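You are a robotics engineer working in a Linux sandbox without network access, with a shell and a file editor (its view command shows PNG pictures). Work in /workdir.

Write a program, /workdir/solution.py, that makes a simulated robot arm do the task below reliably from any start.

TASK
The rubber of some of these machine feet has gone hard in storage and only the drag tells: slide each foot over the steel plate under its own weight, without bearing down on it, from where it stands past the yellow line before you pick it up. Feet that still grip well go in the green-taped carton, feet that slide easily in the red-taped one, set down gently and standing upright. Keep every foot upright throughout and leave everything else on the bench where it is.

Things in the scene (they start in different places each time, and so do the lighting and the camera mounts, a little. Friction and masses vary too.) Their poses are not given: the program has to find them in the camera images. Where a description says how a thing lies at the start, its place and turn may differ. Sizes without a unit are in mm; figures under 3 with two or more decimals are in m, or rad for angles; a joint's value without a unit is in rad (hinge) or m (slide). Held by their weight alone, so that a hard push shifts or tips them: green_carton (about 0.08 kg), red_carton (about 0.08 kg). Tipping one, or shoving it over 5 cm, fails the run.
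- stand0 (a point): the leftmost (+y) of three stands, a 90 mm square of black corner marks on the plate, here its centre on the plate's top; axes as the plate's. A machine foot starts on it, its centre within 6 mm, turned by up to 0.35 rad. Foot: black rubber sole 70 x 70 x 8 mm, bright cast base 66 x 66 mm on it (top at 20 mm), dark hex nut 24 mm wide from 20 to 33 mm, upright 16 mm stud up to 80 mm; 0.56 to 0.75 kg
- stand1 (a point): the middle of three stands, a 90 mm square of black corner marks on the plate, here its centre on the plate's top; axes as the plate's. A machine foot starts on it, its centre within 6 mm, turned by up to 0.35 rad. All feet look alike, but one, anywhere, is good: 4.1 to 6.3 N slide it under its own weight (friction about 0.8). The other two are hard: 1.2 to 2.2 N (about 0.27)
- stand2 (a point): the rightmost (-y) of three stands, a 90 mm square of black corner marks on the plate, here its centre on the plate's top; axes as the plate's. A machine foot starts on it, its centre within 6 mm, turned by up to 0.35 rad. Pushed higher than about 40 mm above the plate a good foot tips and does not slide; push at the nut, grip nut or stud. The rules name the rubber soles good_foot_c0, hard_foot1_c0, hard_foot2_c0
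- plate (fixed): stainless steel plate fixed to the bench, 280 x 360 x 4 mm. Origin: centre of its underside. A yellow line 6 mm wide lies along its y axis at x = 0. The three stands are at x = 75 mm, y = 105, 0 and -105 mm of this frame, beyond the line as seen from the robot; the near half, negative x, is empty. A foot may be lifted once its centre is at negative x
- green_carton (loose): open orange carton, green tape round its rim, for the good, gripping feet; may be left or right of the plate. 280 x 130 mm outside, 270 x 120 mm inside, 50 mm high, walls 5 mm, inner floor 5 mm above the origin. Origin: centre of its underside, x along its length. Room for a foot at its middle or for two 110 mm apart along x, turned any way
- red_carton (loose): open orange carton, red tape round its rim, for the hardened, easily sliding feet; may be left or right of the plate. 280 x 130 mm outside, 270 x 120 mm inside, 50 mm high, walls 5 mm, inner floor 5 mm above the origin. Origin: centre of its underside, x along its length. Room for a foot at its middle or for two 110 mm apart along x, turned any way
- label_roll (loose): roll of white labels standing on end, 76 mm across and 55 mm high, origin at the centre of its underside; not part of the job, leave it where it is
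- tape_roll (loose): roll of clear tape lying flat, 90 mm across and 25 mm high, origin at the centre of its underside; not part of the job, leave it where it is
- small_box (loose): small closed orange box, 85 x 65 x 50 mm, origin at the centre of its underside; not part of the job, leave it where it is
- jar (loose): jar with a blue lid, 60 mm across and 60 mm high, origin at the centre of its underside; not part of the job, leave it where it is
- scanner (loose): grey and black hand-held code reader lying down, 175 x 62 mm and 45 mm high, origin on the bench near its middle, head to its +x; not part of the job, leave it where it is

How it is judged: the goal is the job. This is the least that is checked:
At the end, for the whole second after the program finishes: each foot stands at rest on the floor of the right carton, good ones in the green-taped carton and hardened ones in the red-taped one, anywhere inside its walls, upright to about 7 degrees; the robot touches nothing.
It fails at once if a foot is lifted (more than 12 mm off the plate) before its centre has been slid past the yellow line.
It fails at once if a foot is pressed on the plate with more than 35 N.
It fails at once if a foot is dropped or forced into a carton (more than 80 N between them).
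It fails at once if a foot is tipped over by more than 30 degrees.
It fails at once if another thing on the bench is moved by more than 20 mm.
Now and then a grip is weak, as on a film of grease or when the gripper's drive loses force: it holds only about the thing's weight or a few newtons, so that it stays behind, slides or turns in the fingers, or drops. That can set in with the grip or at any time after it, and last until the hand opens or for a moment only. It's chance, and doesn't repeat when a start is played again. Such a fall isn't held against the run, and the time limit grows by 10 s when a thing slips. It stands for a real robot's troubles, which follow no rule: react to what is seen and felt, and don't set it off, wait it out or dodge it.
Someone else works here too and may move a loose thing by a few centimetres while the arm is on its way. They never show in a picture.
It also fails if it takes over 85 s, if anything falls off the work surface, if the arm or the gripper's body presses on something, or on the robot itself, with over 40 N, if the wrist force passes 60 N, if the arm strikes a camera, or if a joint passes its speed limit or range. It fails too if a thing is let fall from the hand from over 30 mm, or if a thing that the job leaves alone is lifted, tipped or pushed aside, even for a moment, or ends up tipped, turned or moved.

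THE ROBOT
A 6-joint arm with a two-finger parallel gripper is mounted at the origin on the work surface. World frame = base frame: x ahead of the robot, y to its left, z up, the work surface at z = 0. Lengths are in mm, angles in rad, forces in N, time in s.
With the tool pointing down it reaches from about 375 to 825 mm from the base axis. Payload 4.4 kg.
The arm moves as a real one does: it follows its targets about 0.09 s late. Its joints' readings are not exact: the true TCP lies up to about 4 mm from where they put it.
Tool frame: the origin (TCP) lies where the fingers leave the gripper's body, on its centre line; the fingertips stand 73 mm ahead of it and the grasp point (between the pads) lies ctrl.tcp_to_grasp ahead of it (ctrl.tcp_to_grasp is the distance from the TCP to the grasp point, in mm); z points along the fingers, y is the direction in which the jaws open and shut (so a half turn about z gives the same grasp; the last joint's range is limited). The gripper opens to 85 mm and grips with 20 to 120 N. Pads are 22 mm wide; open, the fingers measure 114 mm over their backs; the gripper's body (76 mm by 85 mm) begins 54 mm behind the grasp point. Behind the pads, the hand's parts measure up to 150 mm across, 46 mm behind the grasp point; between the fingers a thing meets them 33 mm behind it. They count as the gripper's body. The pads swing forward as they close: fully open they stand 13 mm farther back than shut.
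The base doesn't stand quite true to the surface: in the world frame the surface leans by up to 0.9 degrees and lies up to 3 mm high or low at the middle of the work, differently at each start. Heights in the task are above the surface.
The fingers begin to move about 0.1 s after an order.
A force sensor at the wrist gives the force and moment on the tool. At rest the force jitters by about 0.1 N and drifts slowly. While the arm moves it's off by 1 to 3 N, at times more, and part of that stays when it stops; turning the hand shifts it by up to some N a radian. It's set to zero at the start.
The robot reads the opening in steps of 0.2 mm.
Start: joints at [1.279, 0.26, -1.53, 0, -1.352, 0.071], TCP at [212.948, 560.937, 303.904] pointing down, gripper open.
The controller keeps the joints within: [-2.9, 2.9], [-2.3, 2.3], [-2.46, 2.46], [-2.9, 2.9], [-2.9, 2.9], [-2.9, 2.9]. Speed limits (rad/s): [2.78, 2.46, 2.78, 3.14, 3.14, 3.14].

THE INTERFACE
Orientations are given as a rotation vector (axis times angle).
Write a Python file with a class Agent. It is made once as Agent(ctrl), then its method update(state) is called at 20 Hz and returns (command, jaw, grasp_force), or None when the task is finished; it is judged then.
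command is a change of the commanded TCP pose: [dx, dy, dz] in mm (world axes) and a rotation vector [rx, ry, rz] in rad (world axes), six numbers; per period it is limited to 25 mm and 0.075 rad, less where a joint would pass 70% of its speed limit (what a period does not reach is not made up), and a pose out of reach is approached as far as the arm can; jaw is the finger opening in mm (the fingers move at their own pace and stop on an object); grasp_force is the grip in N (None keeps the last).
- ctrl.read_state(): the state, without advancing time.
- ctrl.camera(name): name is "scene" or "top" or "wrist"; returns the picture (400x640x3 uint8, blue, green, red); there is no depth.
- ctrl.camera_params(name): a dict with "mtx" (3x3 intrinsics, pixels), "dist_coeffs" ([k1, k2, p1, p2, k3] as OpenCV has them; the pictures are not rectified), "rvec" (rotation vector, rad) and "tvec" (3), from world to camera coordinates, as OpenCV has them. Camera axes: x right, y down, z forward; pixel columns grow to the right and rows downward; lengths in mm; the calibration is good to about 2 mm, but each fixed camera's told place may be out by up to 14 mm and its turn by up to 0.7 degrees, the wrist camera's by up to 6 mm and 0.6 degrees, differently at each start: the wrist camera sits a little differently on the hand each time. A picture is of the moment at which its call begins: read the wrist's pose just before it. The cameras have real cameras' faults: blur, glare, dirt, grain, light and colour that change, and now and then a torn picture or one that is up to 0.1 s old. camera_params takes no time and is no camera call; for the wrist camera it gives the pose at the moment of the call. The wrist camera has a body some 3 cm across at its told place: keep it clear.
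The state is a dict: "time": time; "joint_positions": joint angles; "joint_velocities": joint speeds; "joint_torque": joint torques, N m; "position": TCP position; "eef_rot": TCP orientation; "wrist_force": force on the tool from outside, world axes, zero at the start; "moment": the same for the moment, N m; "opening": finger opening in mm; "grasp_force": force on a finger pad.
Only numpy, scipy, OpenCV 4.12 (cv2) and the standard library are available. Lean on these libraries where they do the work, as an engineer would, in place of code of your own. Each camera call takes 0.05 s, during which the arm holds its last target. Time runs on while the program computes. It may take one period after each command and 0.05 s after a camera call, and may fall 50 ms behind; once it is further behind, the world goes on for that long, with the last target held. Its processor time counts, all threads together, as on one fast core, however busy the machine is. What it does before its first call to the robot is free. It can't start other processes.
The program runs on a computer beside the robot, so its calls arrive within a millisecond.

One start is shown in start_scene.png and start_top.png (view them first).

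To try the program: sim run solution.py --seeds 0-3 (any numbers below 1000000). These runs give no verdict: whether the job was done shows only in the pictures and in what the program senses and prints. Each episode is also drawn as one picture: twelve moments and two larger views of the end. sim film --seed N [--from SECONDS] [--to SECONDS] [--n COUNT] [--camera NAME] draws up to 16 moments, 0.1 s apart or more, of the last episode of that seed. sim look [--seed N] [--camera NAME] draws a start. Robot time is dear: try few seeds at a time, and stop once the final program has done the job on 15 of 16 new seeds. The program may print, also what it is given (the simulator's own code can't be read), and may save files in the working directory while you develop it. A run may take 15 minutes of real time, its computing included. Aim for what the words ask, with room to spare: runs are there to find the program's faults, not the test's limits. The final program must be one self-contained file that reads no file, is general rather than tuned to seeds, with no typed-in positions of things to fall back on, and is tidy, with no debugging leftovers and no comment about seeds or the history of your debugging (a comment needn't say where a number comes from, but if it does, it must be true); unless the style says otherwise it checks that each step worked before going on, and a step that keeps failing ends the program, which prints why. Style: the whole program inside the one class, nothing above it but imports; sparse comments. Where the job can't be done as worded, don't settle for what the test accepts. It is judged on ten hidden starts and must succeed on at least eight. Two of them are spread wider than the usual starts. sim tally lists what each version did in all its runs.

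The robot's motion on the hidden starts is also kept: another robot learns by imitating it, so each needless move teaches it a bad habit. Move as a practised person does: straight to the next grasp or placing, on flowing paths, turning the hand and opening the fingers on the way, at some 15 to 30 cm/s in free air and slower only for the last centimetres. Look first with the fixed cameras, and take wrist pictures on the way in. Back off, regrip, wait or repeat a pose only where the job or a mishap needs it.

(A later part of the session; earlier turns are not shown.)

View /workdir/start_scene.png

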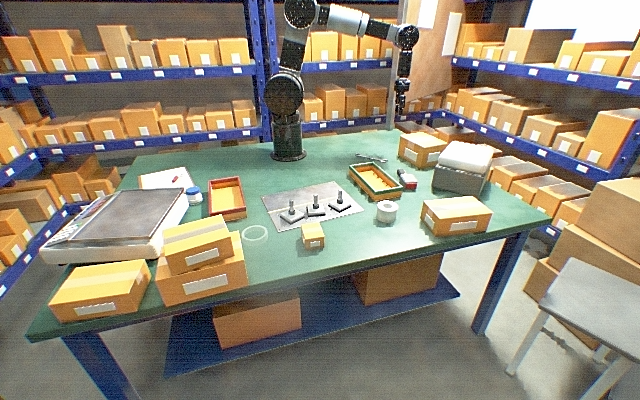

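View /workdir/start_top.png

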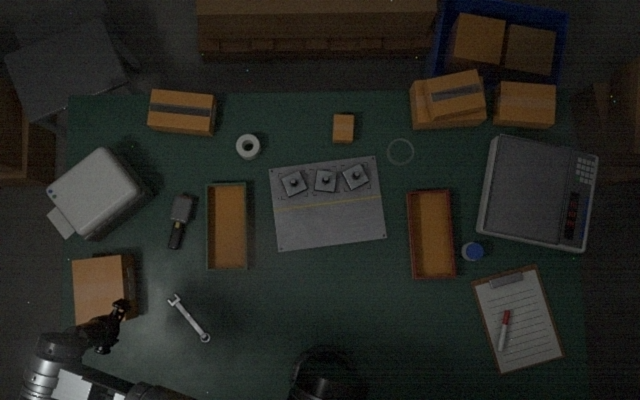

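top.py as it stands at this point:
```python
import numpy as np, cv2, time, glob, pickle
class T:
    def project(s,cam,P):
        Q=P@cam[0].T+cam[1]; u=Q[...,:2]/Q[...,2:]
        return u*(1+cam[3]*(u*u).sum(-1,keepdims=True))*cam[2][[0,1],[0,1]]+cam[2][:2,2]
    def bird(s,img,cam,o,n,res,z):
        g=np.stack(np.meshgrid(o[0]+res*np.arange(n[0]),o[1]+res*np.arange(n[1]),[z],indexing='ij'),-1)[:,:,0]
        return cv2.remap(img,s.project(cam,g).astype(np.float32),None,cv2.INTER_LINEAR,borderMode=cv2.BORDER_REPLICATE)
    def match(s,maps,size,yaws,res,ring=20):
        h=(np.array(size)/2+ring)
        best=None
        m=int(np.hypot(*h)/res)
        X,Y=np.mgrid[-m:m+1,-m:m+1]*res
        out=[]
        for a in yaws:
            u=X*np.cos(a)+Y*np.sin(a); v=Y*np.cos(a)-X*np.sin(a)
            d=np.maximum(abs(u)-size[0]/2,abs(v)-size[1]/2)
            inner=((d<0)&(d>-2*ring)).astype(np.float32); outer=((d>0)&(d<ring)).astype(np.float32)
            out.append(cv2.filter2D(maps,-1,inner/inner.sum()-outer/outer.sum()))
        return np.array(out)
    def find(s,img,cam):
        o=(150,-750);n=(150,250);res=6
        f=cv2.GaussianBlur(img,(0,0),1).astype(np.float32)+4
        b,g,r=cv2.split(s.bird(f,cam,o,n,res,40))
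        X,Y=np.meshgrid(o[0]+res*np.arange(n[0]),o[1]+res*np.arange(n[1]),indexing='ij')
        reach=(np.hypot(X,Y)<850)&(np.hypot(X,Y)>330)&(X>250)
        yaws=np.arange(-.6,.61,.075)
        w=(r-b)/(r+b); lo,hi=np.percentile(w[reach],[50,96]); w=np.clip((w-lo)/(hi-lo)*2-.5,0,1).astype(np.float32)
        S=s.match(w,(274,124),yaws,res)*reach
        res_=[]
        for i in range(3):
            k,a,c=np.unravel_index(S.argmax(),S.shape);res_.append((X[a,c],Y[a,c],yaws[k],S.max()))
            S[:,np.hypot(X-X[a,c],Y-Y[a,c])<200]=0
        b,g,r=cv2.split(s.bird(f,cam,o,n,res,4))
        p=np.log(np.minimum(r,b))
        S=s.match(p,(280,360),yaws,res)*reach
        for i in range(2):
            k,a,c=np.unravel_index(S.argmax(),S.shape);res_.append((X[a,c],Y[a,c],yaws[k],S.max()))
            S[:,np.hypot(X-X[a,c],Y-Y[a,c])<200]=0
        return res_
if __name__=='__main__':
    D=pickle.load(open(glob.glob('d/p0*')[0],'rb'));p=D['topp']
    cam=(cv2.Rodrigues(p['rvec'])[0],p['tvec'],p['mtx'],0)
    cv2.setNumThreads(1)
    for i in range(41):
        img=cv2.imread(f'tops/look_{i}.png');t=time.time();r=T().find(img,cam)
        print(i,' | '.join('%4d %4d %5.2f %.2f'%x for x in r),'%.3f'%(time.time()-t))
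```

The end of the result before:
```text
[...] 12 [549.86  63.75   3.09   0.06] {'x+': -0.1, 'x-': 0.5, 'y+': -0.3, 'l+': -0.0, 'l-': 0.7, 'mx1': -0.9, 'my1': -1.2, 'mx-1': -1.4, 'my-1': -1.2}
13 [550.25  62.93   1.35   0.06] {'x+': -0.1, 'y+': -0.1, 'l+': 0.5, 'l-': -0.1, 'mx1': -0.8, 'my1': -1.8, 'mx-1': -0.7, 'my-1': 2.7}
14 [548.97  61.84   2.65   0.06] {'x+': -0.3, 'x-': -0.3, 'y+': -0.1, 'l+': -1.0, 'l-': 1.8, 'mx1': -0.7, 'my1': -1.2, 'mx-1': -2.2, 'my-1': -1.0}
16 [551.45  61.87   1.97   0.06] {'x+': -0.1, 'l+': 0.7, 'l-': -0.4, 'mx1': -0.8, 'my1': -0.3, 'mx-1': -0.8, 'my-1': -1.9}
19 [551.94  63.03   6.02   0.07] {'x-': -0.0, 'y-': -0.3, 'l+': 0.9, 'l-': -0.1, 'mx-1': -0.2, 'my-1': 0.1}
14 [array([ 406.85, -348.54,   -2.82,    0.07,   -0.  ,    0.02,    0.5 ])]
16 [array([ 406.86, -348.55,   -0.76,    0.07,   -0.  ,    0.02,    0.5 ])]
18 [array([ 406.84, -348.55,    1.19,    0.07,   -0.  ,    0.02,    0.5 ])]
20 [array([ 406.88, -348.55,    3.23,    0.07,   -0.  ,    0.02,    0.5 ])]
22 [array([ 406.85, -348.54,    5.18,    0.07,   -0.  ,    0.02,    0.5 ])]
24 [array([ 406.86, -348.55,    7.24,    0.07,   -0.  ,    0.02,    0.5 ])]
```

```bash
cd /workdir; cat > k.py <<'E'
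import pickle,numpy as np
from scipy.optimize import least_squares
np.set_printoptions(precision=3,suppress=True,linewidth=200)
L=sum([pickle.load(open(f,'rb'))[0] for f in ['d/e4067.pkl','d/e4069.pkl']],[])
q=np.array([l[1]['joint_positions'] for l in L]);p=np.array([l[1]['position'] for l in L])
for i in range(0,len(L),50):print(q[i],p[i])
def fk(x,q):
    a=q[:,1];b=a-q[:,2];c=b-q[:,4]
    return np.c_[x[0]*np.sin(a)+x[1]*np.sin(b)+x[2]*np.sin(c),x[3]+x[0]*np.cos(a)+x[1]*np.cos(b)+x[2]*np.cos(c)]
o=least_squares(lambda x:(fk(x,q)-np.c_[np.hypot(p[:,0],p[:,1]),p[:,2]]).ravel(),[400,400,250,300]);print(o.x,abs(o.fun).max())
a,b,c,d=o.x
for z in (100,170,200,250):
    D=np.sqrt(a*a+b*b+2*a*b*np.cos(2.46));h=z+c-d;print(z,np.sqrt(D*D-h*h),np.sqrt((a+b)**2-h*h))
E
python3 k.py
```

```text
[ 1.279  0.261 -1.53   0.    -1.352  0.071] [212.854 560.71  303.319]
[ 0.186  0.334 -1.586  0.    -1.218 -1.458] [604.537  70.225 231.267]
[ 0.193  0.261 -1.796  0.001 -1.085 -1.454] [549.337  64.292 175.498]
[ 0.203  0.158 -1.916  0.001 -1.067 -1.443] [507.442  61.381 175.307]
[ 0.007  0.297 -1.752  0.001 -1.094 -1.642] [566.676 -38.533 175.596]
[-0.283  0.128 -1.939  0.    -1.07  -1.933] [ 469.618 -181.145  180.431]
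[ 1.048  0.173 -1.664  0.    -1.302 -0.273] [317.147 465.128 287.423]
[ 0.337  0.499 -1.47   0.002 -1.177 -1.309] [629.933 176.081 183.139]
[ 0.385  0.27  -1.788  0.001 -1.087 -1.262] [528.926 168.7   173.857]
[ 0.178  0.48  -1.519  0.001 -1.143 -1.463] [638.47   72.077 172.189]
[ 0.195  0.252 -1.806  0.    -1.083 -1.451] [545.869  64.628 175.675]
[-0.412  0.033 -2.03   0.    -1.077 -2.058] [ 409.667 -225.533  184.933]
[374.887 516.158 293.627 347.773] 0.34518845038786594
100 322.9898526809245 889.8638363120318
170 304.96379828355623 883.4806848509224
200 291.8076293506685 879.0261058628341
250 260.89522102457727 869.2534259895582
```

```bash
cd /workdir; cat > solution.py <<'E'
from collections import deque
from functools import partial

import cv2
import numpy as np
from scipy.spatial.transform import Rotation


class Agent:
    """Drags each foot over the line with one finger, then sorts it by the drag felt at the wrist.

    The pose of a thing is (x, y, z, yaw, slope along x, slope along y). A waypoint is the TCP's
    (x, y, z, yaw), fingers down; at yaw 0 the jaws open along world x. Units: mm, rad, N, s.
    """

    DT = 0.05
    DOWN = Rotation.from_matrix([[0, 1, 0], [1, 0, 0], [0, 0, -1]])
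    FAST, SINK, SLIDE, CREEP, TOUCH = 260.0, 150.0, 80.0, 55.0, 22.0
    OPEN, STRADDLE, GRIP_FORCE = 85.0, 48.0, 45.0
    NUT_LEVEL = 98.0  # TCP above the sole with the fingertips beside the nut
    HOVER = 178.0  # TCP above the sole with the fingertips clear of the stud
    CARRY = 70.0  # sole above the bench, clear of a carton's rim
    SLIDE_END = -40.0
    WEIGHT, FRICTION_LIMIT = 6.4, 0.47
    STANDS = ((75, 105, 0), (75, 0, 0), (75, -105, 0))
    TRIES = 4

    def __init__(self, ctrl):
        cv2.setNumThreads(1)
        self.ctrl = ctrl
        self.state = ctrl.read_state()
        self.sent = self.state["position"].copy(), Rotation.from_rotvec(self.state["eef_rot"])
        self.smoothing = np.hanning(11)[1:-1] / np.hanning(11).sum()
        self.trail = deque([self.hand()] * len(self.smoothing), len(self.smoothing))
        self.aim = self.hand()
        self.route = []
        self.clock = self.pictured = self.state["time"]
        self.forces = deque([self.state["wrist_force"]], 40)
        self.jaw = self.OPEN
        self.mount = np.zeros(3)
        self.plate, self.plate_fits = None, []
        self.cartons, self.filled = {}, {"green": [], "red": []}
        self.waiting = list(self.STANDS)
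        self.job = self.sort_feet()

    def update(self, state):
        self.state = state
        self.forces.append(state["wrist_force"])
        try:
            return next(self.job), self.jaw, self.GRIP_FORCE
        except StopIteration:
            print("Done: all three feet are sorted.")
        except RuntimeError as reason:
            print(f"Stopped: {reason}.")
        return None

    # The job

    def sort_feet(self):
        self.survey()
        yield from self.fly_in()
        while self.waiting:
            stand = min(self.waiting, key=lambda s: self.distance(self.world(self.plate, s)))
            self.waiting.remove(stand)
            yield from self.sort_foot(self.pose_on(self.plate, stand))
        yield from self.finish_route()

    def sort_foot(self, foot):
        colour, frictions = None, []
        for _ in range(self.TRIES + 2):
            foot = yield from self.straddle(foot)
            if colour is None:
                foot = yield from self.slide(foot, frictions)
            if not (yield from self.grip()):
                foot = yield from self.find_again(foot)
                continue
            if colour is None:
                colour = self.grade(frictions)
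            foot, placed = yield from self.deliver(foot, colour)
            if not placed:
                foot = yield from self.find_again(foot)
                placed = self.inside(self.cartons[colour], foot)
            if placed:
                self.filled[colour].append(self.local(self.cartons[colour], foot)[0])
                return
        raise RuntimeError("a foot keeps slipping from the fingers")

    def fly_in(self):
        """Heads for the first stand, finding the camera's mount and the plate on the way."""
        views = []
        first = min(self.STANDS, key=lambda s: self.distance(self.world(self.plate, s)))
        coarse = self.plate
        for _ in range(400):
            above = self.above(self.pose_on(self.plate, first), self.HOVER + 15, self.plate[3])
            self.go((above, self.FAST))
            near = self.distance(above) < 110
            view = yield from self.step(look=0.2 if near else 0.35)
            if view is None:
                continue
            if len(views) < 5:
                views.append(view)
                if len(views) == 5:
                    self.calibrate(views)
            elif near and self.see_plate(view, (45, 45, 10, 0.08)):
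                for carton in self.cartons.values():
                    carton[:3] += self.plate[:3] - coarse[:3]
                return
        raise RuntimeError("the wrist camera does not find the plate")

    def straddle(self, foot):
        """Lowers the half-open fingers on either side of the nut; returns where the foot is."""
        fits, misses = [], 0
        on_plate = self.on_plate(foot)
        holder = next((c for c in self.cartons.values() if self.inside(c, foot)), self.plate)
        yaw = self.reachable_yaw(foot, holder[3], np.pi)
        self.jaw = self.STRADDLE
        while True:
            above, beside = (self.above(foot, h, yaw) for h in (self.HOVER, self.NUT_LEVEL))
            height = self.trail[-1][2] - beside[2]
            lined_up = self.distance(above, self.trail[-1]) < (12 if height < 70 else 6)
            if fits and lined_up and self.distance(above) < 40:
                self.go(*([(beside + (0, 0, 22, 0), self.SINK)] if height > 22 else []), (beside, self.CREEP))
                if self.gap(beside) < 2.5 or self.at_rest():
                    return foot
            elif self.distance(above, self.trail[-1]) > 15 and height < 70:
                self.go((np.r_[self.trail[-1][:2], above[2], self.trail[-1][3]], self.SINK), (above, self.FAST))
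            else:
                self.go((above, self.FAST))
            level = self.hand()[2] - beside[2]
            view = yield from self.step(look=0.2 if self.distance(above) < 70 and level > 15 else None)
            if level < 65 and self.force(1)[2] - self.force(30)[2] > 12:
                yield from self.retreat()
                raise RuntimeError("the fingers came down on something")
            if view is None:
                continue
            if on_plate and level > 55 and self.see_plate(view, (15, 15, 6, 0.02)):
                foot[2] = self.pose_on(self.plate, (*self.local(self.plate, foot)[:2], 0))[2]
            seen, score = self.match(view, "bright", self.foot_edges, foot, (48, 48, 0, 0.6))
            if score > 0.24:
                fits.append(seen)
                foot[[0, 1, 3]] = self.agreed(fits[-3:])[[0, 1, 3]]
            elif not fits and (misses := misses + 1) > 12:
                raise RuntimeError("the wrist camera does not find the foot")

    def slide(self, foot, frictions):
        """Pulls the loose foot along with the far finger and notes drag over load."""
        start = self.local(self.plate, foot)
        goal = self.pose_on(self.plate, (min(self.SLIDE_END, start[0] - 30), start[1], 0))
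        end = self.above(goal, self.NUT_LEVEL, self.trail[-1][3])
        along = self.turn(self.plate[3])[:, 0]
        self.go((end, self.SLIDE))
        unloaded = list(self.forces)[-6:]
        while self.route or self.distance(end) > 5 and not self.at_rest():
            yield from self.step()
            x = self.local(self.plate, self.hand())[0]
            if start[0] - x < 3:
                unloaded.append(self.force(1))
            self.unloaded = np.median(unloaded, 0)
            force = self.force(1) - self.unloaded
            if np.linalg.norm(force) > 22:
                yield from self.retreat()
                raise RuntimeError("the foot is jammed on the plate")
            if start[0] - x > 25 and self.distance(end) > 8:
                frictions.append(force @ along / max(self.WEIGHT + force[2], 2))
        goal[3] = foot[3]
        return goal

    def grade(self, frictions):
        friction = np.median(frictions)
        colour = "green" if friction > self.FRICTION_LIMIT else "red"
        print(f"Friction {friction:.2f}: to the {colour} carton.")
        if len(self.filled[colour]) >= (1 if colour == "green" else 2):
            print("Warning: that is one more of this kind than expected.")
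        return colour

    def grip(self):
        self.jaw = 0.0
        for count in range(25):
            before = self.state["opening"]
            yield from self.step()
            if count > 2 and before < 32 and abs(before - self.state["opening"]) < 0.5:
                break
        return 13 < self.state["opening"] < 31

    def deliver(self, foot, colour):
        """Carries the foot to its carton; returns its last known pose and whether it was set down there."""
        origin = self.hand()
        hang, held = origin[2] - foot[2], self.state["opening"]
        twist, fits, misses, slipped = None, [], 0, False
        floor = foot[2]
        stage = 0
        while True:
            carton = self.cartons[colour]
            slot = self.free_slot(colour)
            yaw = origin[3] if twist is None else self.reachable_yaw(slot, carton[3] - twist, np.pi / 2)
            above = self.above(slot, self.CARRY - 5 + hang, yaw)
            way = self.way_over(origin, above)
            while stage < len(way) - 1 and self.gap(way[stage], self.trail[-1]) < 14:
                stage += 1
            self.go(*((point, self.FAST if i else self.SINK) for i, point in enumerate(way) if i >= stage))
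            near = self.distance(above) < 70
            lifted = self.hand()[2] - origin[2]
            wanted = lifted > 25 and (near or twist is None) or slipped
            view = yield from self.step(look=0.2 if wanted else None)
            foot = np.r_[self.hand()[:2], floor, self.hand()[3] + (twist or 0), 0, 0]
            if self.state["opening"] < 11 or lifted > 20 and self.force(4)[2] > self.unloaded[2] - 2:
                print("The foot slipped out of the fingers.")
                return foot, False
            if self.state["opening"] < held - 4 and not slipped:
                print("The foot is sliding in the fingers.")
                slipped = True
                if self.distance(origin) < 15:
                    yield from self.set_down(origin, 45)
                    return foot, False
            if view is None:
                continue
            if twist is None or slipped:
                seen, score = self.match(view, "bright", self.foot_edges, foot + (0, 0, view["hand"][2] - hang - floor - 15 * slipped, 0, 0, 0),
                                         (6, 6, 30 if slipped else 4, 0.8))
                twist = seen[3] - view["hand"][3] if score > 0.15 else twist or 0.0
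                if slipped and score > 0.15:
                    hang = view["hand"][2] - seen[2]
            if near:
                if self.see_carton(view, colour, fits):
                    if self.distance(self.free_slot(colour), view["hand"]) < 16:
                        break
                elif (misses := misses + 1) > 12:
                    yield from self.put_back(origin, above)
                    raise RuntimeError(f"the wrist camera does not find the {colour} carton")
        slot = self.free_slot(colour)
        landed = yield from self.set_down(self.above(slot, hang, yaw), 30 if slipped else 10,
                                          partial(self.follow_carton, colour, fits))
        foot = np.r_[self.hand()[:2], slot[2], carton[3], 0, 0]
        return foot, landed and abs(self.hand()[2] - hang - slot[2]) < 12

    def follow_carton(self, colour, fits, view):
        self.see_carton(view, colour, fits)
        return self.free_slot(colour)[:2]

    def set_down(self, goal, margin, follow=None):
        """Lowers the foot until its weight leaves the wrist, then lets go and rises."""
        goal, landed = goal.copy(), False
        while self.state["opening"] > 11:
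            slow, height = goal + (0, 0, margin, 0), self.hand()[2] - goal[2]
            top = self.trail[-1]
            steps = [(np.r_[goal[:2], top[2], goal[3]], self.FAST)] if self.distance(goal, top) > 8 else []
            steps += [(slow + (0, 0, 14, 0), self.SINK)] if top[2] > slow[2] + 14 else []
            steps += [(slow, self.CREEP)] if top[2] > slow[2] else []
            self.go(*steps, (goal - (0, 0, 14, 0), self.TOUCH))
            view = yield from self.step(look=0.2 if follow and height > 40 else None)
            if view is not None:
                goal[:2] = follow(view)
            carried = np.median([f[2] for f in list(self.forces)[-14:-1]])
            if self.force(1)[2] - carried > (3.5 if height < margin + 8 else 7):
                landed = self.state["opening"] > 11
                break
            if self.at_rest():
                break
        self.halt()
        self.jaw = self.STRADDLE
        for _ in range(20):
            yield from self.step()
            if self.state["opening"] > 31:
                break
        else:
            raise RuntimeError("the fingers do not open")
        if landed and follow:
            self.go((self.hand() + (0, 0, self.HOVER - self.NUT_LEVEL + 5, 0), self.FAST * 0.8))
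            while self.route:
                yield from self.step()
        return landed

    def put_back(self, origin, above):
        self.go(*((point, self.SINK) for point in self.way_over(origin, above)[-2::-1]))
        yield from self.finish_route()
        yield from self.set_down(origin, 10)
        yield from self.retreat()

    def find_again(self, foot):
        """Opens the hand, rises over the spot where the foot was lost and looks for it."""
        self.jaw = self.OPEN
        self.halt()
        self.go((np.r_[self.hand()[:2], self.plate[2] + self.HOVER + 30, self.hand()[3]], self.SINK))
        yield from self.finish_route()
        self.unloaded = self.force(4)
        for _ in range(self.TRIES):
            while (view := (yield from self.step(look=0.1))) is None:
                pass
            guesses = [self.match(view, "bright", self.foot_edges, foot + (0, 0, 0, turn, 0, 0), (70, 70, 0, 0.8))
                       for turn in (0, np.pi / 2)]
            seen, score = max(guesses, key=lambda guess: guess[1])
            if score > 0.24:
                return seen
        raise RuntimeError("a lost foot is not standing where it fell")

    # Places

    def pose_on(self, holder, point):
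        return np.r_[self.world(holder, point), holder[3], 0, 0]

    @staticmethod
    def above(pose, height, yaw):
        return np.r_[pose[:2], pose[2] + height, yaw]

    def on_plate(self, foot):
        return bool((abs(self.local(self.plate, foot)[:2]) < (140, 180)).all())

    def inside(self, carton, foot):
        return bool((abs(self.local(carton, foot)[:2]) < (110, 35)).all())

    def free_slot(self, colour):
        carton, taken = self.cartons[colour], self.filled[colour]
        if taken:
            along = -np.copysign(np.clip(120 - abs(taken[0]), 62, 88), taken[0])
        elif colour == "green":
            along = 0
        else:
            along = np.copysign(62, self.local(carton, self.plate)[0] * 0 + 1)
        return self.pose_on(carton, (along, 0, 5))

    def way_over(self, origin, above):
        """Up, round the feet still on their stands, and over to the carton."""
        start, end = (self.local(self.plate, point) for point in (origin, above))
        level = max(above[2], origin[2] + self.CARRY - 8)
        way = [np.r_[origin[:2], level - 12, origin[3]]]
        passed = [s[1] for s in self.waiting if (s[1] - start[1]) * (end[1] - s[1]) > 0]
        y = max(passed, key=lambda s: abs(s - start[1])) + np.copysign(60, end[1] - start[1]) if passed else None
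        share = (y - start[1]) / (end[1] - start[1]) if passed else min(0.5, 45 / max(self.distance(origin, above), 1))
        via = start + share * (end - start)
        if passed:
            via[0] = min(via[0], start[0])
        way.append(np.r_[self.world(self.plate, via)[:2], level, origin[3] + share * (above[3] - origin[3])])
        return way + [above]

    def reachable_yaw(self, place, yaw, period):
        """Of the equivalent yaws, the nearest one that keeps the last joint well within its range."""
        options = yaw + period * np.arange(-4, 5)
        options = options[abs(np.arctan2(place[1], place[0]) - options - np.pi / 2) < 2.8]
        return options[abs(options - self.trail[-1][3]).argmin()]

    # Motion

    def hand(self):
        turn = (Rotation.from_rotvec(self.state["eef_rot"]) * self.DOWN.inv()).as_rotvec()
        return np.r_[self.state["position"], turn[2]]

    def force(self, count):
        return np.median(list(self.forces)[-count:], 0)

    def distance(self, point, other=None):
        return np.linalg.norm((self.hand() if other is None else other)[:2] - point[:2])

    def gap(self, point, other=None):
        return np.linalg.norm((self.hand() if other is None else other)[:3] - point[:3])

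    def at_rest(self):
        return np.ptp(self.trail, axis=0).max() < 0.3 and abs(self.state["joint_velocities"]).max() < 0.02

    def go(self, *legs):
        self.route = list(legs)

    def halt(self):
        self.route = []
        self.aim = self.hand()
        self.trail.extend([self.aim] * len(self.trail))

    def finish_route(self):
        for _ in range(200):
            if not self.route and self.at_rest():
                return
            yield from self.step()
        raise RuntimeError("the arm does not come to rest")

    def retreat(self):
        self.halt()
        self.go((self.hand() + (0, 0, 80, 0), self.SINK))
        yield from self.finish_route()

    def advance(self):
        point, left = self.trail[-1], self.DT
        while self.route:
            goal, speed = self.route[0]
            needed = max(self.gap(goal, point) / speed, abs(goal[3] - point[3]) / 0.9)
            if needed > left:
                point = point + (goal - point) * left / needed
                break
            point, left = goal, left - needed
            self.route.pop(0)
        self.trail.append(point)

    def step(self, look=None):
        """One period along the smoothed route; returns a wrist view if one is due every `look` seconds."""
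        now = self.ctrl.read_state()["time"]
        for _ in range(int(np.clip(round((now - self.clock) / self.DT), 1, 2))):
            self.advance()
            before, self.aim = self.aim, self.smoothing @ np.array(self.trail)
        self.clock = now
        due = look is not None and now - self.pictured >= look - self.DT - 0.001
        # The arm holds its target during a picture, so lead by half a period to keep the pace even.
        target = self.aim + 0.5 * due * (self.aim - before)
        shift = target[:3] - self.sent[0]
        spin = (Rotation.from_euler("z", target[3]) * self.DOWN * self.sent[1].inv()).as_rotvec()
        shift *= min(1, 24.9 / max(np.linalg.norm(shift), 1e-9))
        spin *= min(1, 0.074 / max(np.linalg.norm(spin), 1e-9))
        self.sent = self.sent[0] + shift, Rotation.from_rotvec(spin) * self.sent[1]
        yield np.r_[shift, spin]
        return self.view("wrist") if due else None

    # Finding things

    def view(self, name):
        self.state = self.ctrl.read_state()
        self.pictured = self.state["time"]
        params = self.ctrl.camera_params(name)
        rot = cv2.Rodrigues(np.asarray(params["rvec"], float))[0]
        tool = Rotation.from_rotvec(self.state["eef_rot"]).as_matrix()
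        eye = -rot.T @ params["tvec"] + (tool @ self.mount if name == "wrist" else 0)
        return {"image": self.ctrl.camera(name), "rot": rot, "eye": eye, "tool": tool, "hand": self.hand(),
                "mtx": params["mtx"], "k1": float(params["dist_coeffs"][0])}

    def survey(self):
        """Rough poses of the plate and the cartons from a plan view of the bench."""
        cell = 6
        x, y = np.mgrid[150:1000:cell, -720:720:cell]
        reach = (np.hypot(x, y) < 850) & (x > 250)
        for _ in range(self.TRIES):
            view = self.view("top")
            image = cv2.GaussianBlur(view["image"].astype(np.float32), (0, 0), 0.8) + 4
            (b, g, r), (low_b, _, low_r) = (
                cv2.split(cv2.remap(image, *np.float32(self.project(view, np.dstack([x, y, 0 * x + z]))), cv2.INTER_LINEAR))
                for z in (40, 4))
            orange = (r - b) / (r + b)
            low, high = np.percentile(orange[reach], (50, 96))
            orange = np.float32(np.clip((orange - low) / (high - low) * 2 - 0.5, 0, 1))
            (px, py, pyaw), plate_score = self.rectangles(np.log(np.minimum(low_r, low_b)), (280, 360), x, y, [reach & (abs(y) < 300)])[0]
            sides = [reach & (abs(y - py - side * 370) < 180) for side in (1, -1)]
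            found = self.rectangles(orange, (274, 124), x, y, sides)
            if plate_score < 0.1 or min(score for _, score in found) < 0.35:
                continue
            redness = (r - 2 * g + b) / (r + g + b)
            tapes = []
            for (cx, cy, yaw), _ in found:
                carton = np.array([cx, cy, 0, yaw, 0, 0])
                off_rim = (abs(self.local(carton, np.dstack([x, y, 0 * x]))[..., :2]) - (137, 62)).max(-1)
                tapes.append((np.percentile(redness[abs(off_rim) < 12], 85), carton))
            tapes.sort(key=lambda tape: tape[0])
            self.tapes = tapes[1][0], tapes[0][0], plate_score, found
            if tapes[1][0] - tapes[0][0] > 0.03:
                self.cartons = {"green": tapes[0][1], "red": tapes[1][1]}
                self.plate = np.array([px, py, 4, pyaw, 0, 0])
                return
        raise RuntimeError("the top camera does not show the plate and both cartons")

    @staticmethod
    def rectangles(plan, size, x, y, regions):
        """The best place and turn, in each region, for a rectangle that stands out from its surround."""
        cell, band = x[1, 0] - x[0, 0], 20
        half = int(np.hypot(*(np.add(size, 2 * band))) / 2 / cell)
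        dx, dy = np.mgrid[-half:half + 1, -half:half + 1] * cell
        yaws, scores = np.arange(-0.6, 0.61, 0.075), []
        for yaw in yaws:
            c, s = np.cos(yaw), np.sin(yaw)
            out = np.maximum(abs(dx * c + dy * s) - size[0] / 2, abs(dy * c - dx * s) - size[1] / 2)
            inner, outer = (out < 0) & (out > -2 * band), (out > 0) & (out < band)
            scores.append(cv2.filter2D(plan, -1, np.float32(inner / inner.sum() - outer / outer.sum())))
        scores, found = np.array(scores), []
        for region in regions:
            k, i, j = np.unravel_index((scores * region).argmax(), scores.shape)
            found.append(((x[i, j], y[i, j], yaws[k]), scores[k, i, j]))
        return found

    def calibrate(self, views):
        """Corrects the wrist camera's place on the hand by the outline of the open fingers."""
        last = views[-1]
        view = dict(last, image=np.uint8(np.mean([v["image"] for v in views], 0)),
                    rot=last["rot"] @ last["tool"], eye=(last["eye"] - last["hand"][:3]) @ last["tool"])
        offset, score = self.match(view, "bright", self.finger_edges, np.zeros(6), (7, 7, 7, 0), (2.5, 1.2))
        if score > 0.2 and np.linalg.norm(offset) < 10:
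            self.mount = -offset[:3]
        else:
            print("The fingers are not clear in the picture; using the camera's told place.")

    def see_plate(self, view, span):
        seen, score = self.match(view, "bright", self.plate_edges, self.plate, span, lean=0.01)
        if score > 0.2:
            self.plate_fits.append(seen)
            self.plate = self.agreed(self.plate_fits[-3:])
        return score > 0.2

    def see_carton(self, view, colour, fits):
        guess = self.cartons[colour].copy()
        guess[2] = self.plate[2] - 4
        seen, score = self.match(view, "warm", partial(self.carton_edges, colour), guess, (55, 55, 8, 0.2))
        if score > 0.25:
            fits.append(seen)
            self.cartons[colour] = np.r_[seen[:2], np.median([fit[2] for fit in fits]), seen[3:]]
        return score > 0.25

    @staticmethod
    def agreed(fits):
        """A median outvotes a torn or late picture; with fewer than three the latest counts."""
        return np.median(fits, 0) if len(fits) > 2 else fits[-1].copy()

    # Edge models: rows of (point, direction, signed); a signed edge has its brighter side on the left

    @staticmethod
    def edge(a, b, count, signed=True):
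        a, b = np.array(a, float), np.array(b, float)
        along = (b - a) / np.linalg.norm(b - a)
        return [(*(a + (b - a) * (i + 0.5) / count), *along, signed) for i in range(count)]

    @staticmethod
    def corners(hx, hy, z):
        return np.array([(hx, -hy, z), (hx, hy, z), (-hx, hy, z), (-hx, -hy, z), (hx, -hy, z)], float)

    def plate_edges(self, eye):
        rim = self.corners(140, 180, 0)
        edges = [e for i in range(4) for e in self.edge(rim[i], rim[i + 1], 18)]
        edges += self.edge((3, 180, 0), (3, -180, 0), 14) + self.edge((-3, -180, 0), (-3, 180, 0), 14)
        for stand in self.STANDS:
            for half, sense in ((45, -1), (43, 1)):
                mark = self.corners(half, half, 0)[::sense] + stand
                for i in range(4):
                    edges += self.edge(mark[i], mark[i + 1], 6)[::5]
        return edges

    def foot_edges(self, eye):
        edges = []
        sole, seam, top = self.corners(35, 35, 0), self.corners(33, 33, 8), self.corners(33, 33, 20)
        for i, out in enumerate((eye[0], eye[1], -eye[0], -eye[1])):
            if out > 15:
                edges += self.edge(sole[i + 1], sole[i], 6)
            if out > 33:
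                edges += self.edge(seam[i], seam[i + 1], 6)
            else:
                edges += self.edge(top[i], top[i + 1], 8, out > 15)
        for k in range(6):
            a, b, out = (self.turn((k + f) * np.pi / 3)[:, 0] for f in (0, 1, 0.5))
            if out @ eye > -0.8 * np.hypot(*eye[:2]):
                z = (0, 0, 20 if out @ eye > 12 else 33)
                edges += self.edge(13.9 * b + z, 13.9 * a + z, 4)
        side = 8 * np.array([-eye[1], eye[0], 0]) / np.hypot(*eye[:2])
        for flank in (side, -side):
            edges += self.edge(flank + (0, 0, 50), flank + (0, 0, 80), 3, False)
        return edges

    def carton_edges(self, colour, eye):
        """The border of the warm-coloured patch: the whole red carton, or the green one inside its tape."""
        edges = []
        for i, out in enumerate((eye[0] - 137, eye[1] - 62, -eye[0] - 137, -eye[1] - 62)):
            if colour == "red":
                line = self.corners(140, 65, 0) if out > 8 else self.corners(141, 66, 51)
            else:
                line = self.corners(135, 60, 50 if out > 0 else 30)
            edges += self.edge(line[i], line[i + 1], 20 if i % 2 else 12)
        return edges

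    def finger_edges(self, eye):
        outline = (((6.5, 55.4, 28), (6.5, 55.4, 47), 6), ((11.6, 48, 45), (11.6, 48, 53), 3),
                   ((11.6, 47.5, 53.1), (11.6, 42, 53.1), 7), ((5.5, 42.7, 60), (-8.5, 42.7, 60), 9),
                   ((-11.6, 42.7, 56), (-11.6, 42.7, 38), 9))
        return [e for side in (-1, 1) for a, b, count in outline
                for e in self.edge(*(np.array([a, b]) * (1, side, 1))[::-side], count)]

    # Matching a model to a picture

    @staticmethod
    def turn(yaw):
        c, s = np.cos(yaw), np.sin(yaw)
        return np.array([[c, -s, 0], [s, c, 0], [0, 0, 1]])

    def world(self, pose, point):
        axes = self.turn(pose[3])
        axes[2, :2] = pose[4:6]
        return np.asarray(point, float) @ axes.T + pose[:3]

    def local(self, pose, point):
        return (point[..., :3] - pose[:3]) @ self.turn(pose[3])

    @staticmethod
    def pixels(view, x, y, z):
        u, v = x / z, y / z
        gain = 1 + view["k1"] * (u * u + v * v)
        (fx, _, cx), (_, fy, cy) = view["mtx"][:2].tolist()
        return u * gain * fx + cx, v * gain * fy + cy

    def project(self, view, points):
        return self.pixels(view, *np.moveaxis((points - view["eye"]) @ view["rot"].T, -1, 0))

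    def outline(self, view, edges, pose):
        """Pixel positions and normals of the edge points."""
        u, v = self.project(view, self.world(pose, edges[:, :3]))
        du, dv = np.subtract(self.project(view, self.world(pose, edges[:, :3] + edges[:, 3:6])), (u, v))
        return np.float32([u, v, *(np.array([dv, -du]) / np.hypot(du, dv))])

    @staticmethod
    def contrast(view, feature, blur, u, v, nu, nv, signed):
        """How well the picture's gradient agrees with each edge normal, from -1 to 1."""
        if feature not in view:
            b, g, r = cv2.split(cv2.medianBlur(view["image"], 3).astype(np.float32) + 8)
            view[feature] = 3 * (r - g) / (r + g) if feature == "warm" else cv2.log(cv2.min(r, b))
        if (feature, blur) not in view:
            smooth = cv2.GaussianBlur(view[feature], (0, 0), blur)
            view[feature, blur] = [cv2.Sobel(smooth, -1, d, 1 - d, scale=blur / 8) for d in (1, 0)]
        gx, gy = (cv2.remap(slope, u, v, cv2.INTER_LINEAR) for slope in view[feature, blur])
        across = (gx * nu + gy * nv) / (cv2.magnitude(gx, gy) + (0.1 if blur < 2 else 0.04))
        return np.where(signed > 0, across, 0.7 * abs(across))

    def match(self, view, feature, model, pose, span, blurs=(5, 2.5, 1.2), lean=0.0):
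        """Coarse-to-fine search within `span` (x, y, z, yaw) of a pose; returns the best pose and its score."""
        pose, span = np.array(pose, float), np.array(span, float)
        prior = np.r_[span, lean, lean]
        for blur in blurs:
            edges = np.array(model(self.local(pose, view["eye"])))
            u, v = self.project(view, self.world(pose, edges[:, :3]))
            edges = edges[(abs(u - 320) < 316) & (abs(v - 200) < 196)]
            if len(edges) < 20:
                return pose, 0.0
            depth = np.median((self.world(pose, edges[:, :3]) - view["eye"]) @ view["rot"][2])
            pitch = 2 * blur * depth / view["mtx"][0, 0]
            counts = np.ceil(span * (1, 1, 0.4, np.hypot(*edges[:, :2].T).mean()) / pitch)
            axes = [np.linspace(-s, s, 2 * int(n) + 1) for s, n in zip(span, counts)]
            shifts = np.stack(np.meshgrid(*axes[:3]), -1).reshape(-1, 3)
            moves = np.float32(shifts @ view["rot"].T)
            best = (-1, pose)
            for yaw in axes[3]:
                trial = pose + (0, 0, 0, yaw, 0, 0)
                spots = np.float32((self.world(trial, edges[:, :3]) - view["eye"]) @ view["rot"].T)
                u, v = self.pixels(view, *(moves[:, k, None] + spots[:, k] for k in range(3)))
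                normals = self.outline(view, edges, trial)[2:]
                scores = self.contrast(view, feature, blur, u, v, *normals, edges[:, 6]).mean(1)
                if scores.max() > best[0]:
                    best = (scores.max(), trial + (*shifts[scores.argmax()], 0, 0, 0))
            pose = best[1]
            span = 0.99 * span / np.maximum(counts, 1)
        for reach in (4, 2.5):
            pose = self.polish(view, feature, edges, pose, prior, reach)
        line = self.outline(view, edges, pose)
        return pose, float(self.contrast(view, feature, 1.2, *line[:, None], edges[:, 6]).mean())

    def polish(self, view, feature, edges, pose, prior, reach):
        """Robust least-squares step on to the strongest edges within `reach` pixels."""
        u, v, nu, nv = self.outline(view, edges, pose)
        offsets = np.linspace(-reach, reach, 21, dtype=np.float32)[:, None]
        strength = self.contrast(view, feature, 1.2, u + offsets * nu, v + offsets * nv, nu, nv, edges[:, 6])
        peak = strength.argmax(0)
        gaps, trust = offsets[peak, 0], strength.max(0).clip(0) * (peak % 20 > 0)
        nudged = np.array([self.project(view, self.world(pose + d, edges[:, :3])) for d in np.diag(prior) / 100])
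        jacobian = 100 * ((nudged - (u, v)) * (nu, nv)).sum(1).T
        change = np.zeros(6)
        for _ in range(5):
            weighted = jacobian.T * trust / (1 + (jacobian @ change - gaps) ** 2)
            change = np.linalg.solve(weighted @ jacobian + np.eye(6), weighted @ gaps)
        return pose + change * prior
E
cat > dbg.txt <<'E'

import pickle,os,time
Base=Agent
class Agent(Base):
    def __init__(s,c):
        s.log=[];s.views=[];s.ms=[];super().__init__(c)
    def tag(s):
        g=s.job;n=[]
        while g is not None and hasattr(g,'gi_code'): n.append(g.gi_code.co_name);g=g.gi_yieldfrom
        n=[x for x in n if x!='step'];return n[-1] if n else ''
    def match(s,view,feature,model,pose,span,*a,**k):
        t=time.process_time();r=super().match(view,feature,model,pose,span,*a,**k)
        name=model.func.__name__ if hasattr(model,'func') else model.__name__
        s.ms.append(dict(t=s.pictured,name=name,args=getattr(model,'args',()),view={k:v for k,v in view.items() if k in('image','rot','eye','tool','hand','mtx','k1')},guess=np.array(pose),span=span,pose=r[0].copy(),score=r[1],cpu=time.process_time()-t))
        return r
    def update(s,st):
        try: r=super().update(st)
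        except Exception:
            import traceback;print(traceback.format_exc());r=None
        s.log.append((s.tag(),st,s.aim.copy(),s.jaw,s.plate))
        if r is None or st['time']>80:
            f='d/r%d.pkl'%os.getpid();pickle.dump((s.log,s.ms),open(f,'wb'));print(f,'mount',s.mount.round(1));return None
        return r
E
cat > t3.py <<'E'
from solution import *
import pickle,glob
np.set_printoptions(precision=2,suppress=True,linewidth=200)
D=pickle.load(open(glob.glob('d/p0*')[0],'rb'))
class C:
    def read_state(s): return D['st']
    def camera_params(s,n): return D[n+'p']
    def camera(s,n): return s.im
c=C()
for i in range(41):
    c.im=cv2.imread(f'tops/look_{i}.png');A=Agent(c);A.survey();print(i,np.array(A.tapes[:3]),np.array([f[1] for f in A.tapes[3]]),A.plate[:4],A.cartons['red'][:4],A.cartons['green'][:4])
def mk(p):
    rot=cv2.Rodrigues(p[3]['rvec'])[0]
    return dict(image=p[4],rot=rot,eye=-rot.T@p[3]['tvec'],mtx=p[3]['mtx'],k1=float(p[3]['dist_coeffs'][0]),hand=p[2]['position'],tool=Rotation.from_rotvec(p[2]['eef_rot']).as_matrix())
for f in ['d/e4067.pkl','d/e4069.pkl']:
    W=[mk(p) for p in pickle.load(open(f,'rb'))[1] if p[1]=='wrist']
    for k in (0,2,4,6,8,17): A.calibrate(W[k:k+5]);print(A.mount)
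for f in sorted(glob.glob('d/p*')):
    D=pickle.load(open(f,'rb'));A.calibrate([mk((0,0,D['st'],D['wristp'],D['wrist'][0]))]);print(A.mount)
E
python3 t3.py
```

```text
0 [ 0.15 -0.02  0.59] [0.84 0.65] [588.   -30.     4.     0.15] [ 480. -366.    0.   -0.] [516. 294.   0.  -0.]
1 [ 0.12 -0.04  0.52] [0.65 0.82] [606.    12.     4.    -0.15] [402.   348.     0.    -0.08] [ 432.   -378.      0.     -0.08]
2 [ 0.13 -0.03  0.56] [0.79 0.66] [516. -30.   4.  -0.] [ 456. -330.    0.   -0.] [426.   300.     0.    -0.15]
3 [ 0.12 -0.04  0.55] [0.87 0.68] [438.    36.     4.    -0.15] [ 546. -390.    0.   -0.] [528. 348.   0.  -0.]
4 [ 0.1  -0.04  0.42] [0.71 0.84] [630.    -6.     4.    -0.08] [510. 366.   0.  -0.] [ 468. -372.    0.   -0.]
5 [ 0.11 -0.01  0.62] [0.7  0.87] [606.   -90.     4.    -0.08] [534. 330.   0.  -0.] [ 444. -366.    0.   -0.]
6 [ 0.15 -0.04  0.51] [0.85 0.6 ] [462.   -78.     4.    -0.08] [ 372. -366.    0.   -0.] [504.   348.     0.    -0.08]
7 [0.17 0.01 0.65] [0.58 0.78] [540. -24.   4.  -0.] [390.   282.     0.    -0.15] [ 402. -330.    0.   -0.]
8 [ 0.04 -0.03  0.29] [0.7  0.66] [552.    54.     4.     0.07] [ 402.   -246.      0.      0.07] [444. 342.   0.  -0.]
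9 [ 0.11 -0.03  0.51] [0.71 0.84] [462.   -84.     4.    -0.15] [492.   336.     0.    -0.08] [ 498. -378.    0.   -0.]
10 [ 0.03 -0.04  0.26] [0.87 0.64] [576.   -78.     4.    -0.15] [ 540. -366.    0.   -0.] [396.   222.     0.    -0.08]
11 [ 0.13 -0.01  0.61] [0.85 0.59] [486.   102.     4.    -0.08] [ 582.   -402.      0.     -0.15] [594. 390.   0.  -0.]
12 [ 0.09 -0.03  0.61] [0.78 0.86] [528.    48.     4.    -0.08] [540.   360.     0.     0.07] [ 534.   -246.      0.      0.07]
13 [ 0.1  -0.01  0.51] [0.74 0.82] [630.   -24.     4.     0.07] [444.   294.     0.    -0.15] [ 480. -306.    0.   -0.]
14 [ 0.13 -0.02  0.69] [0.68 0.82] [606.   -24.     4.    -0.15] [414. 294.   0.  -0.] [ 558.   -360.      0.      0.07]
15 [ 0.12 -0.02  0.55] [0.7  0.82] [534. -66.   4.  -0.] [396.   330.     0.    -0.08] [ 372.   -348.      0.      0.07]
16 [ 0.11 -0.02  0.46] [0.64 0.85] [486.   -30.     4.    -0.08] [456.   324.     0.     0.07] [ 438.   -306.      0.     -0.08]
17 [ 0.07 -0.08  0.38] [0.61 0.84] [480.   -42.     4.    -0.15] [546. 348.   0.  -0.] [ 522.   -414.      0.     -0.15]
18 [ 0.12 -0.    0.55] [0.69 0.83] [492.    30.     4.    -0.15] [564. 342.   0.  -0.] [ 450.   -312.      0.     -0.08]
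19 [ 0.13 -0.04  0.6 ] [0.62 0.81] [462.  24.   4.  -0.] [546. 348.   0.  -0.] [ 396. -318.    0.   -0.]
20 [ 0.15 -0.03  0.57] [0.92 0.65] [528.   -30.     4.    -0.08] [ 474. -366.    0.   -0.] [414. 282.   0.  -0.]
21 [ 0.15 -0.01  0.56] [0.55 0.82] [582.  72.   4.  -0.] [522. 384.   0.  -0.] [ 396.   -306.      0.     -0.08]
22 [ 0.13 -0.04  0.58] [0.85 0.69] [486.    72.     4.    -0.15] [ 420.   -252.      0.      0.07] [504.   390.     0.    -0.15]
23 [ 0.13 -0.05  0.67] [0.68 0.89] [504.  30.   4.  -0.] [402.   318.     0.    -0.15] [ 558. -306.    0.   -0.]
24 [ 0.12 -0.01  0.54] [0.72 0.84] [552.  54.   4.  -0.] [594. 342.   0.  -0.] [ 462. -252.    0.   -0.]
25 [ 0.1  -0.03  0.54] [0.88 0.75] [534. -24.   4.  -0.] [ 516.   -390.      0.     -0.08] [558.   282.     0.     0.07]
26 [ 0.12 -0.05  0.62] [0.64 0.91] [534.    36.     4.    -0.08] [570. 342.   0.  -0.] [ 456. -240.    0.   -0.]
27 [ 0.12 -0.02  0.65] [0.7  0.85] [480.   -42.     4.    -0.15] [432. 312.   0.  -0.] [ 318.   -306.      0.     -0.08]
28 [ 0.14 -0.03  0.58] [0.56 0.87] [600.    66.     4.    -0.08] [540. 390.   0.  -0.] [ 414. -360.    0.   -0.]
29 [ 0.11 -0.03  0.62] [0.87 0.67] [516.   -72.     4.     0.07] [ 474. -378.    0.   -0.] [444.   276.     0.    -0.08]
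30 [ 0.14 -0.02  0.55] [0.6  0.86] [462. -30.   4.  -0.] [540. 408.   0.  -0.] [ 552. -360.    0.   -0.]
31 [0.13 0.03 0.52] [0.7  0.67] [480.  78.   4.  -0.] [ 438.   -330.      0.      0.07] [546. 378.   0.  -0.]
32 [ 0.13 -0.02  0.54] [0.58 0.88] [492.   -84.     4.    -0.08] [486. 330.   0.  -0.] [ 408.   -354.      0.     -0.15]
33 [ 0.13 -0.03  0.46] [0.64 0.82] [438. -12.   4.  -0.] [570.   294.     0.    -0.08] [ 480.   -360.      0.     -0.15]
34 [ 0.11 -0.02  0.49] [0.68 0.89] [564.   -42.     4.     0.07] [390.   222.     0.     0.07] [ 546.   -330.      0.      0.07]
35 [ 0.12 -0.02  0.47] [0.87 0.62] [432. -30.   4.  -0.] [ 462. -336.    0.   -0.] [546.   402.     0.     0.07]
36 [0.11 0.03 0.35] [0.64 0.63] [504.   -60.     4.     0.07] [ 546.   -342.      0.      0.07] [360. 294.   0.  -0.]
37 [ 0.12 -0.05  0.6 ] [0.85 0.69] [546.  78.   4.  -0.] [ 498.   -318.      0.     -0.15] [522. 366.   0.  -0.]
38 [ 0.12 -0.02  0.53] [0.64 0.78] [528.    60.     4.    -0.08] [492. 384.   0.  -0.] [ 570.   -312.      0.      0.07]
39 [ 0.11 -0.05  0.52] [0.74 0.84] [ 486.   -114.      4.     -0.08] [468. 312.   0.  -0.] [ 540.   -402.      0.     -0.08]
40 [0.1  0.   0.35] [0.7  0.86] [552.    54.     4.     0.07] [564. 366.   0.  -0.] [ 420. -342.    0.   -0.]
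[1.58 2.08 0.63]
[1.81 2.06 0.02]
[1.73 2.1  0.17]
[1.71 2.13 0.3 ]
[1.6  2.13 0.57]
[1.42 2.03 0.73]
[ 0.07 -2.57  1.18]
[ 0.33 -2.58  0.57]
[ 0.59 -2.48  0.04]
[ 0.55 -2.47  0.16]
[ 0.29 -2.5   0.75]
[ 0.16 -2.59  1.32]
The fingers are not clear in the picture; using the camera's told place.
[ 0.16 -2.59  1.32]
[1.95 3.82 1.46]
```

```bash
cd /workdir; cat solution.py dbg.txt > dev.py; sim run dev.py --seeds 0-1
cat > an.py <<'E'
import pickle,sys,numpy as np,cv2
from solution import Agent,Rotation
np.set_printoptions(precision=2,suppress=True,linewidth=220)
log,ms=pickle.load(open(sys.argv[1],'rb'));A=Agent.__new__(Agent)
a,b=float(sys.argv[2]),float(sys.argv[3]);k=int(sys.argv[4]) if len(sys.argv)>4 else 1
ev=[]
for tag,st,aim,jaw,pl in log[::k] if k else []:
    ev.append((st['time'],'%-9s %.2f %s e%s F%s o%.1f g%.0f'%(tag,st['time'],np.r_[A.local(pl,st['position']).round(1),aim[3]],(st['position']-aim[:3]).round(1),st['wrist_force'].round(1),st['opening'],st['grasp_force'])))
for m in ms: ev.append((m['t']+.001,'     >> %.2f %s %s %s s=%.2f cpu=%d'%(m['t'],m['name'],m['args'],np.r_[m['pose'][:4],m['pose'][4:]*57],m['score'],m['cpu']*1000)))
for t,s in sorted(ev):
    if a<=t<=b: print(s)
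I={}
for m in ms:
    if a<=m['t']<=b:
        v=m['view'];im=I.setdefault((m['t'],m['name']=='finger_edges'),v['image'].copy())
        e=np.array(getattr(A,m['name'])(*m['args'],A.local(m['pose'],v['eye'])));u,w=A.project(v,A.world(m['pose'],e[:,:3]))
        for x,y in zip(u,w):
            if abs(x)<2000 and abs(y)<2000: cv2.circle(im,(int(x*16),int(y*16)),24,(0,255,0) if 'foot' in m['name'] else (255,0,255),-1,cv2.LINE_AA,4)
        cv2.putText(im,'%.2f %.2f'%(m['t'],m['score']),(5,25 if 'foot' in m['name'] else 50),0,.7,(0,0,255),2)
I=[cv2.resize(i,(480,300),interpolation=cv2.INTER_AREA) for i in I.values()][:24]
if I:
    I+=[0*I[0]]*(-len(I)%4);cv2.imwrite('a.png',np.vstack([np.hstack(I[i:i+4]) for i in range(0,len(I),4)]))
E
```

```text
seed 0: stopped at 20.02 s: the force at the wrist passed 60 N (20.02 s)
  peaks (forces smoothed over 0.04 s; joint_speed as a share of its limit): {'wrist_N': 64.48, 'joint_speed': 0.32}
  printed:
    Friction 0.19: to the red carton.
    Friction 0.56: to the green carton.
seed 1: stopped at 8.89 s: the force at the wrist passed 60 N (8.89 s)
  peaks (forces smoothed over 0.04 s; joint_speed as a share of its limit): {'wrist_N': 65.71, 'joint_speed': 0.41}
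  printed:
    Friction 0.53: to the green carton.
seed 0 drawn, picture: /workdir/pics/film_6_0.png
seed 1 drawn, picture: /workdir/pics/film_6_1.png
2 run
```

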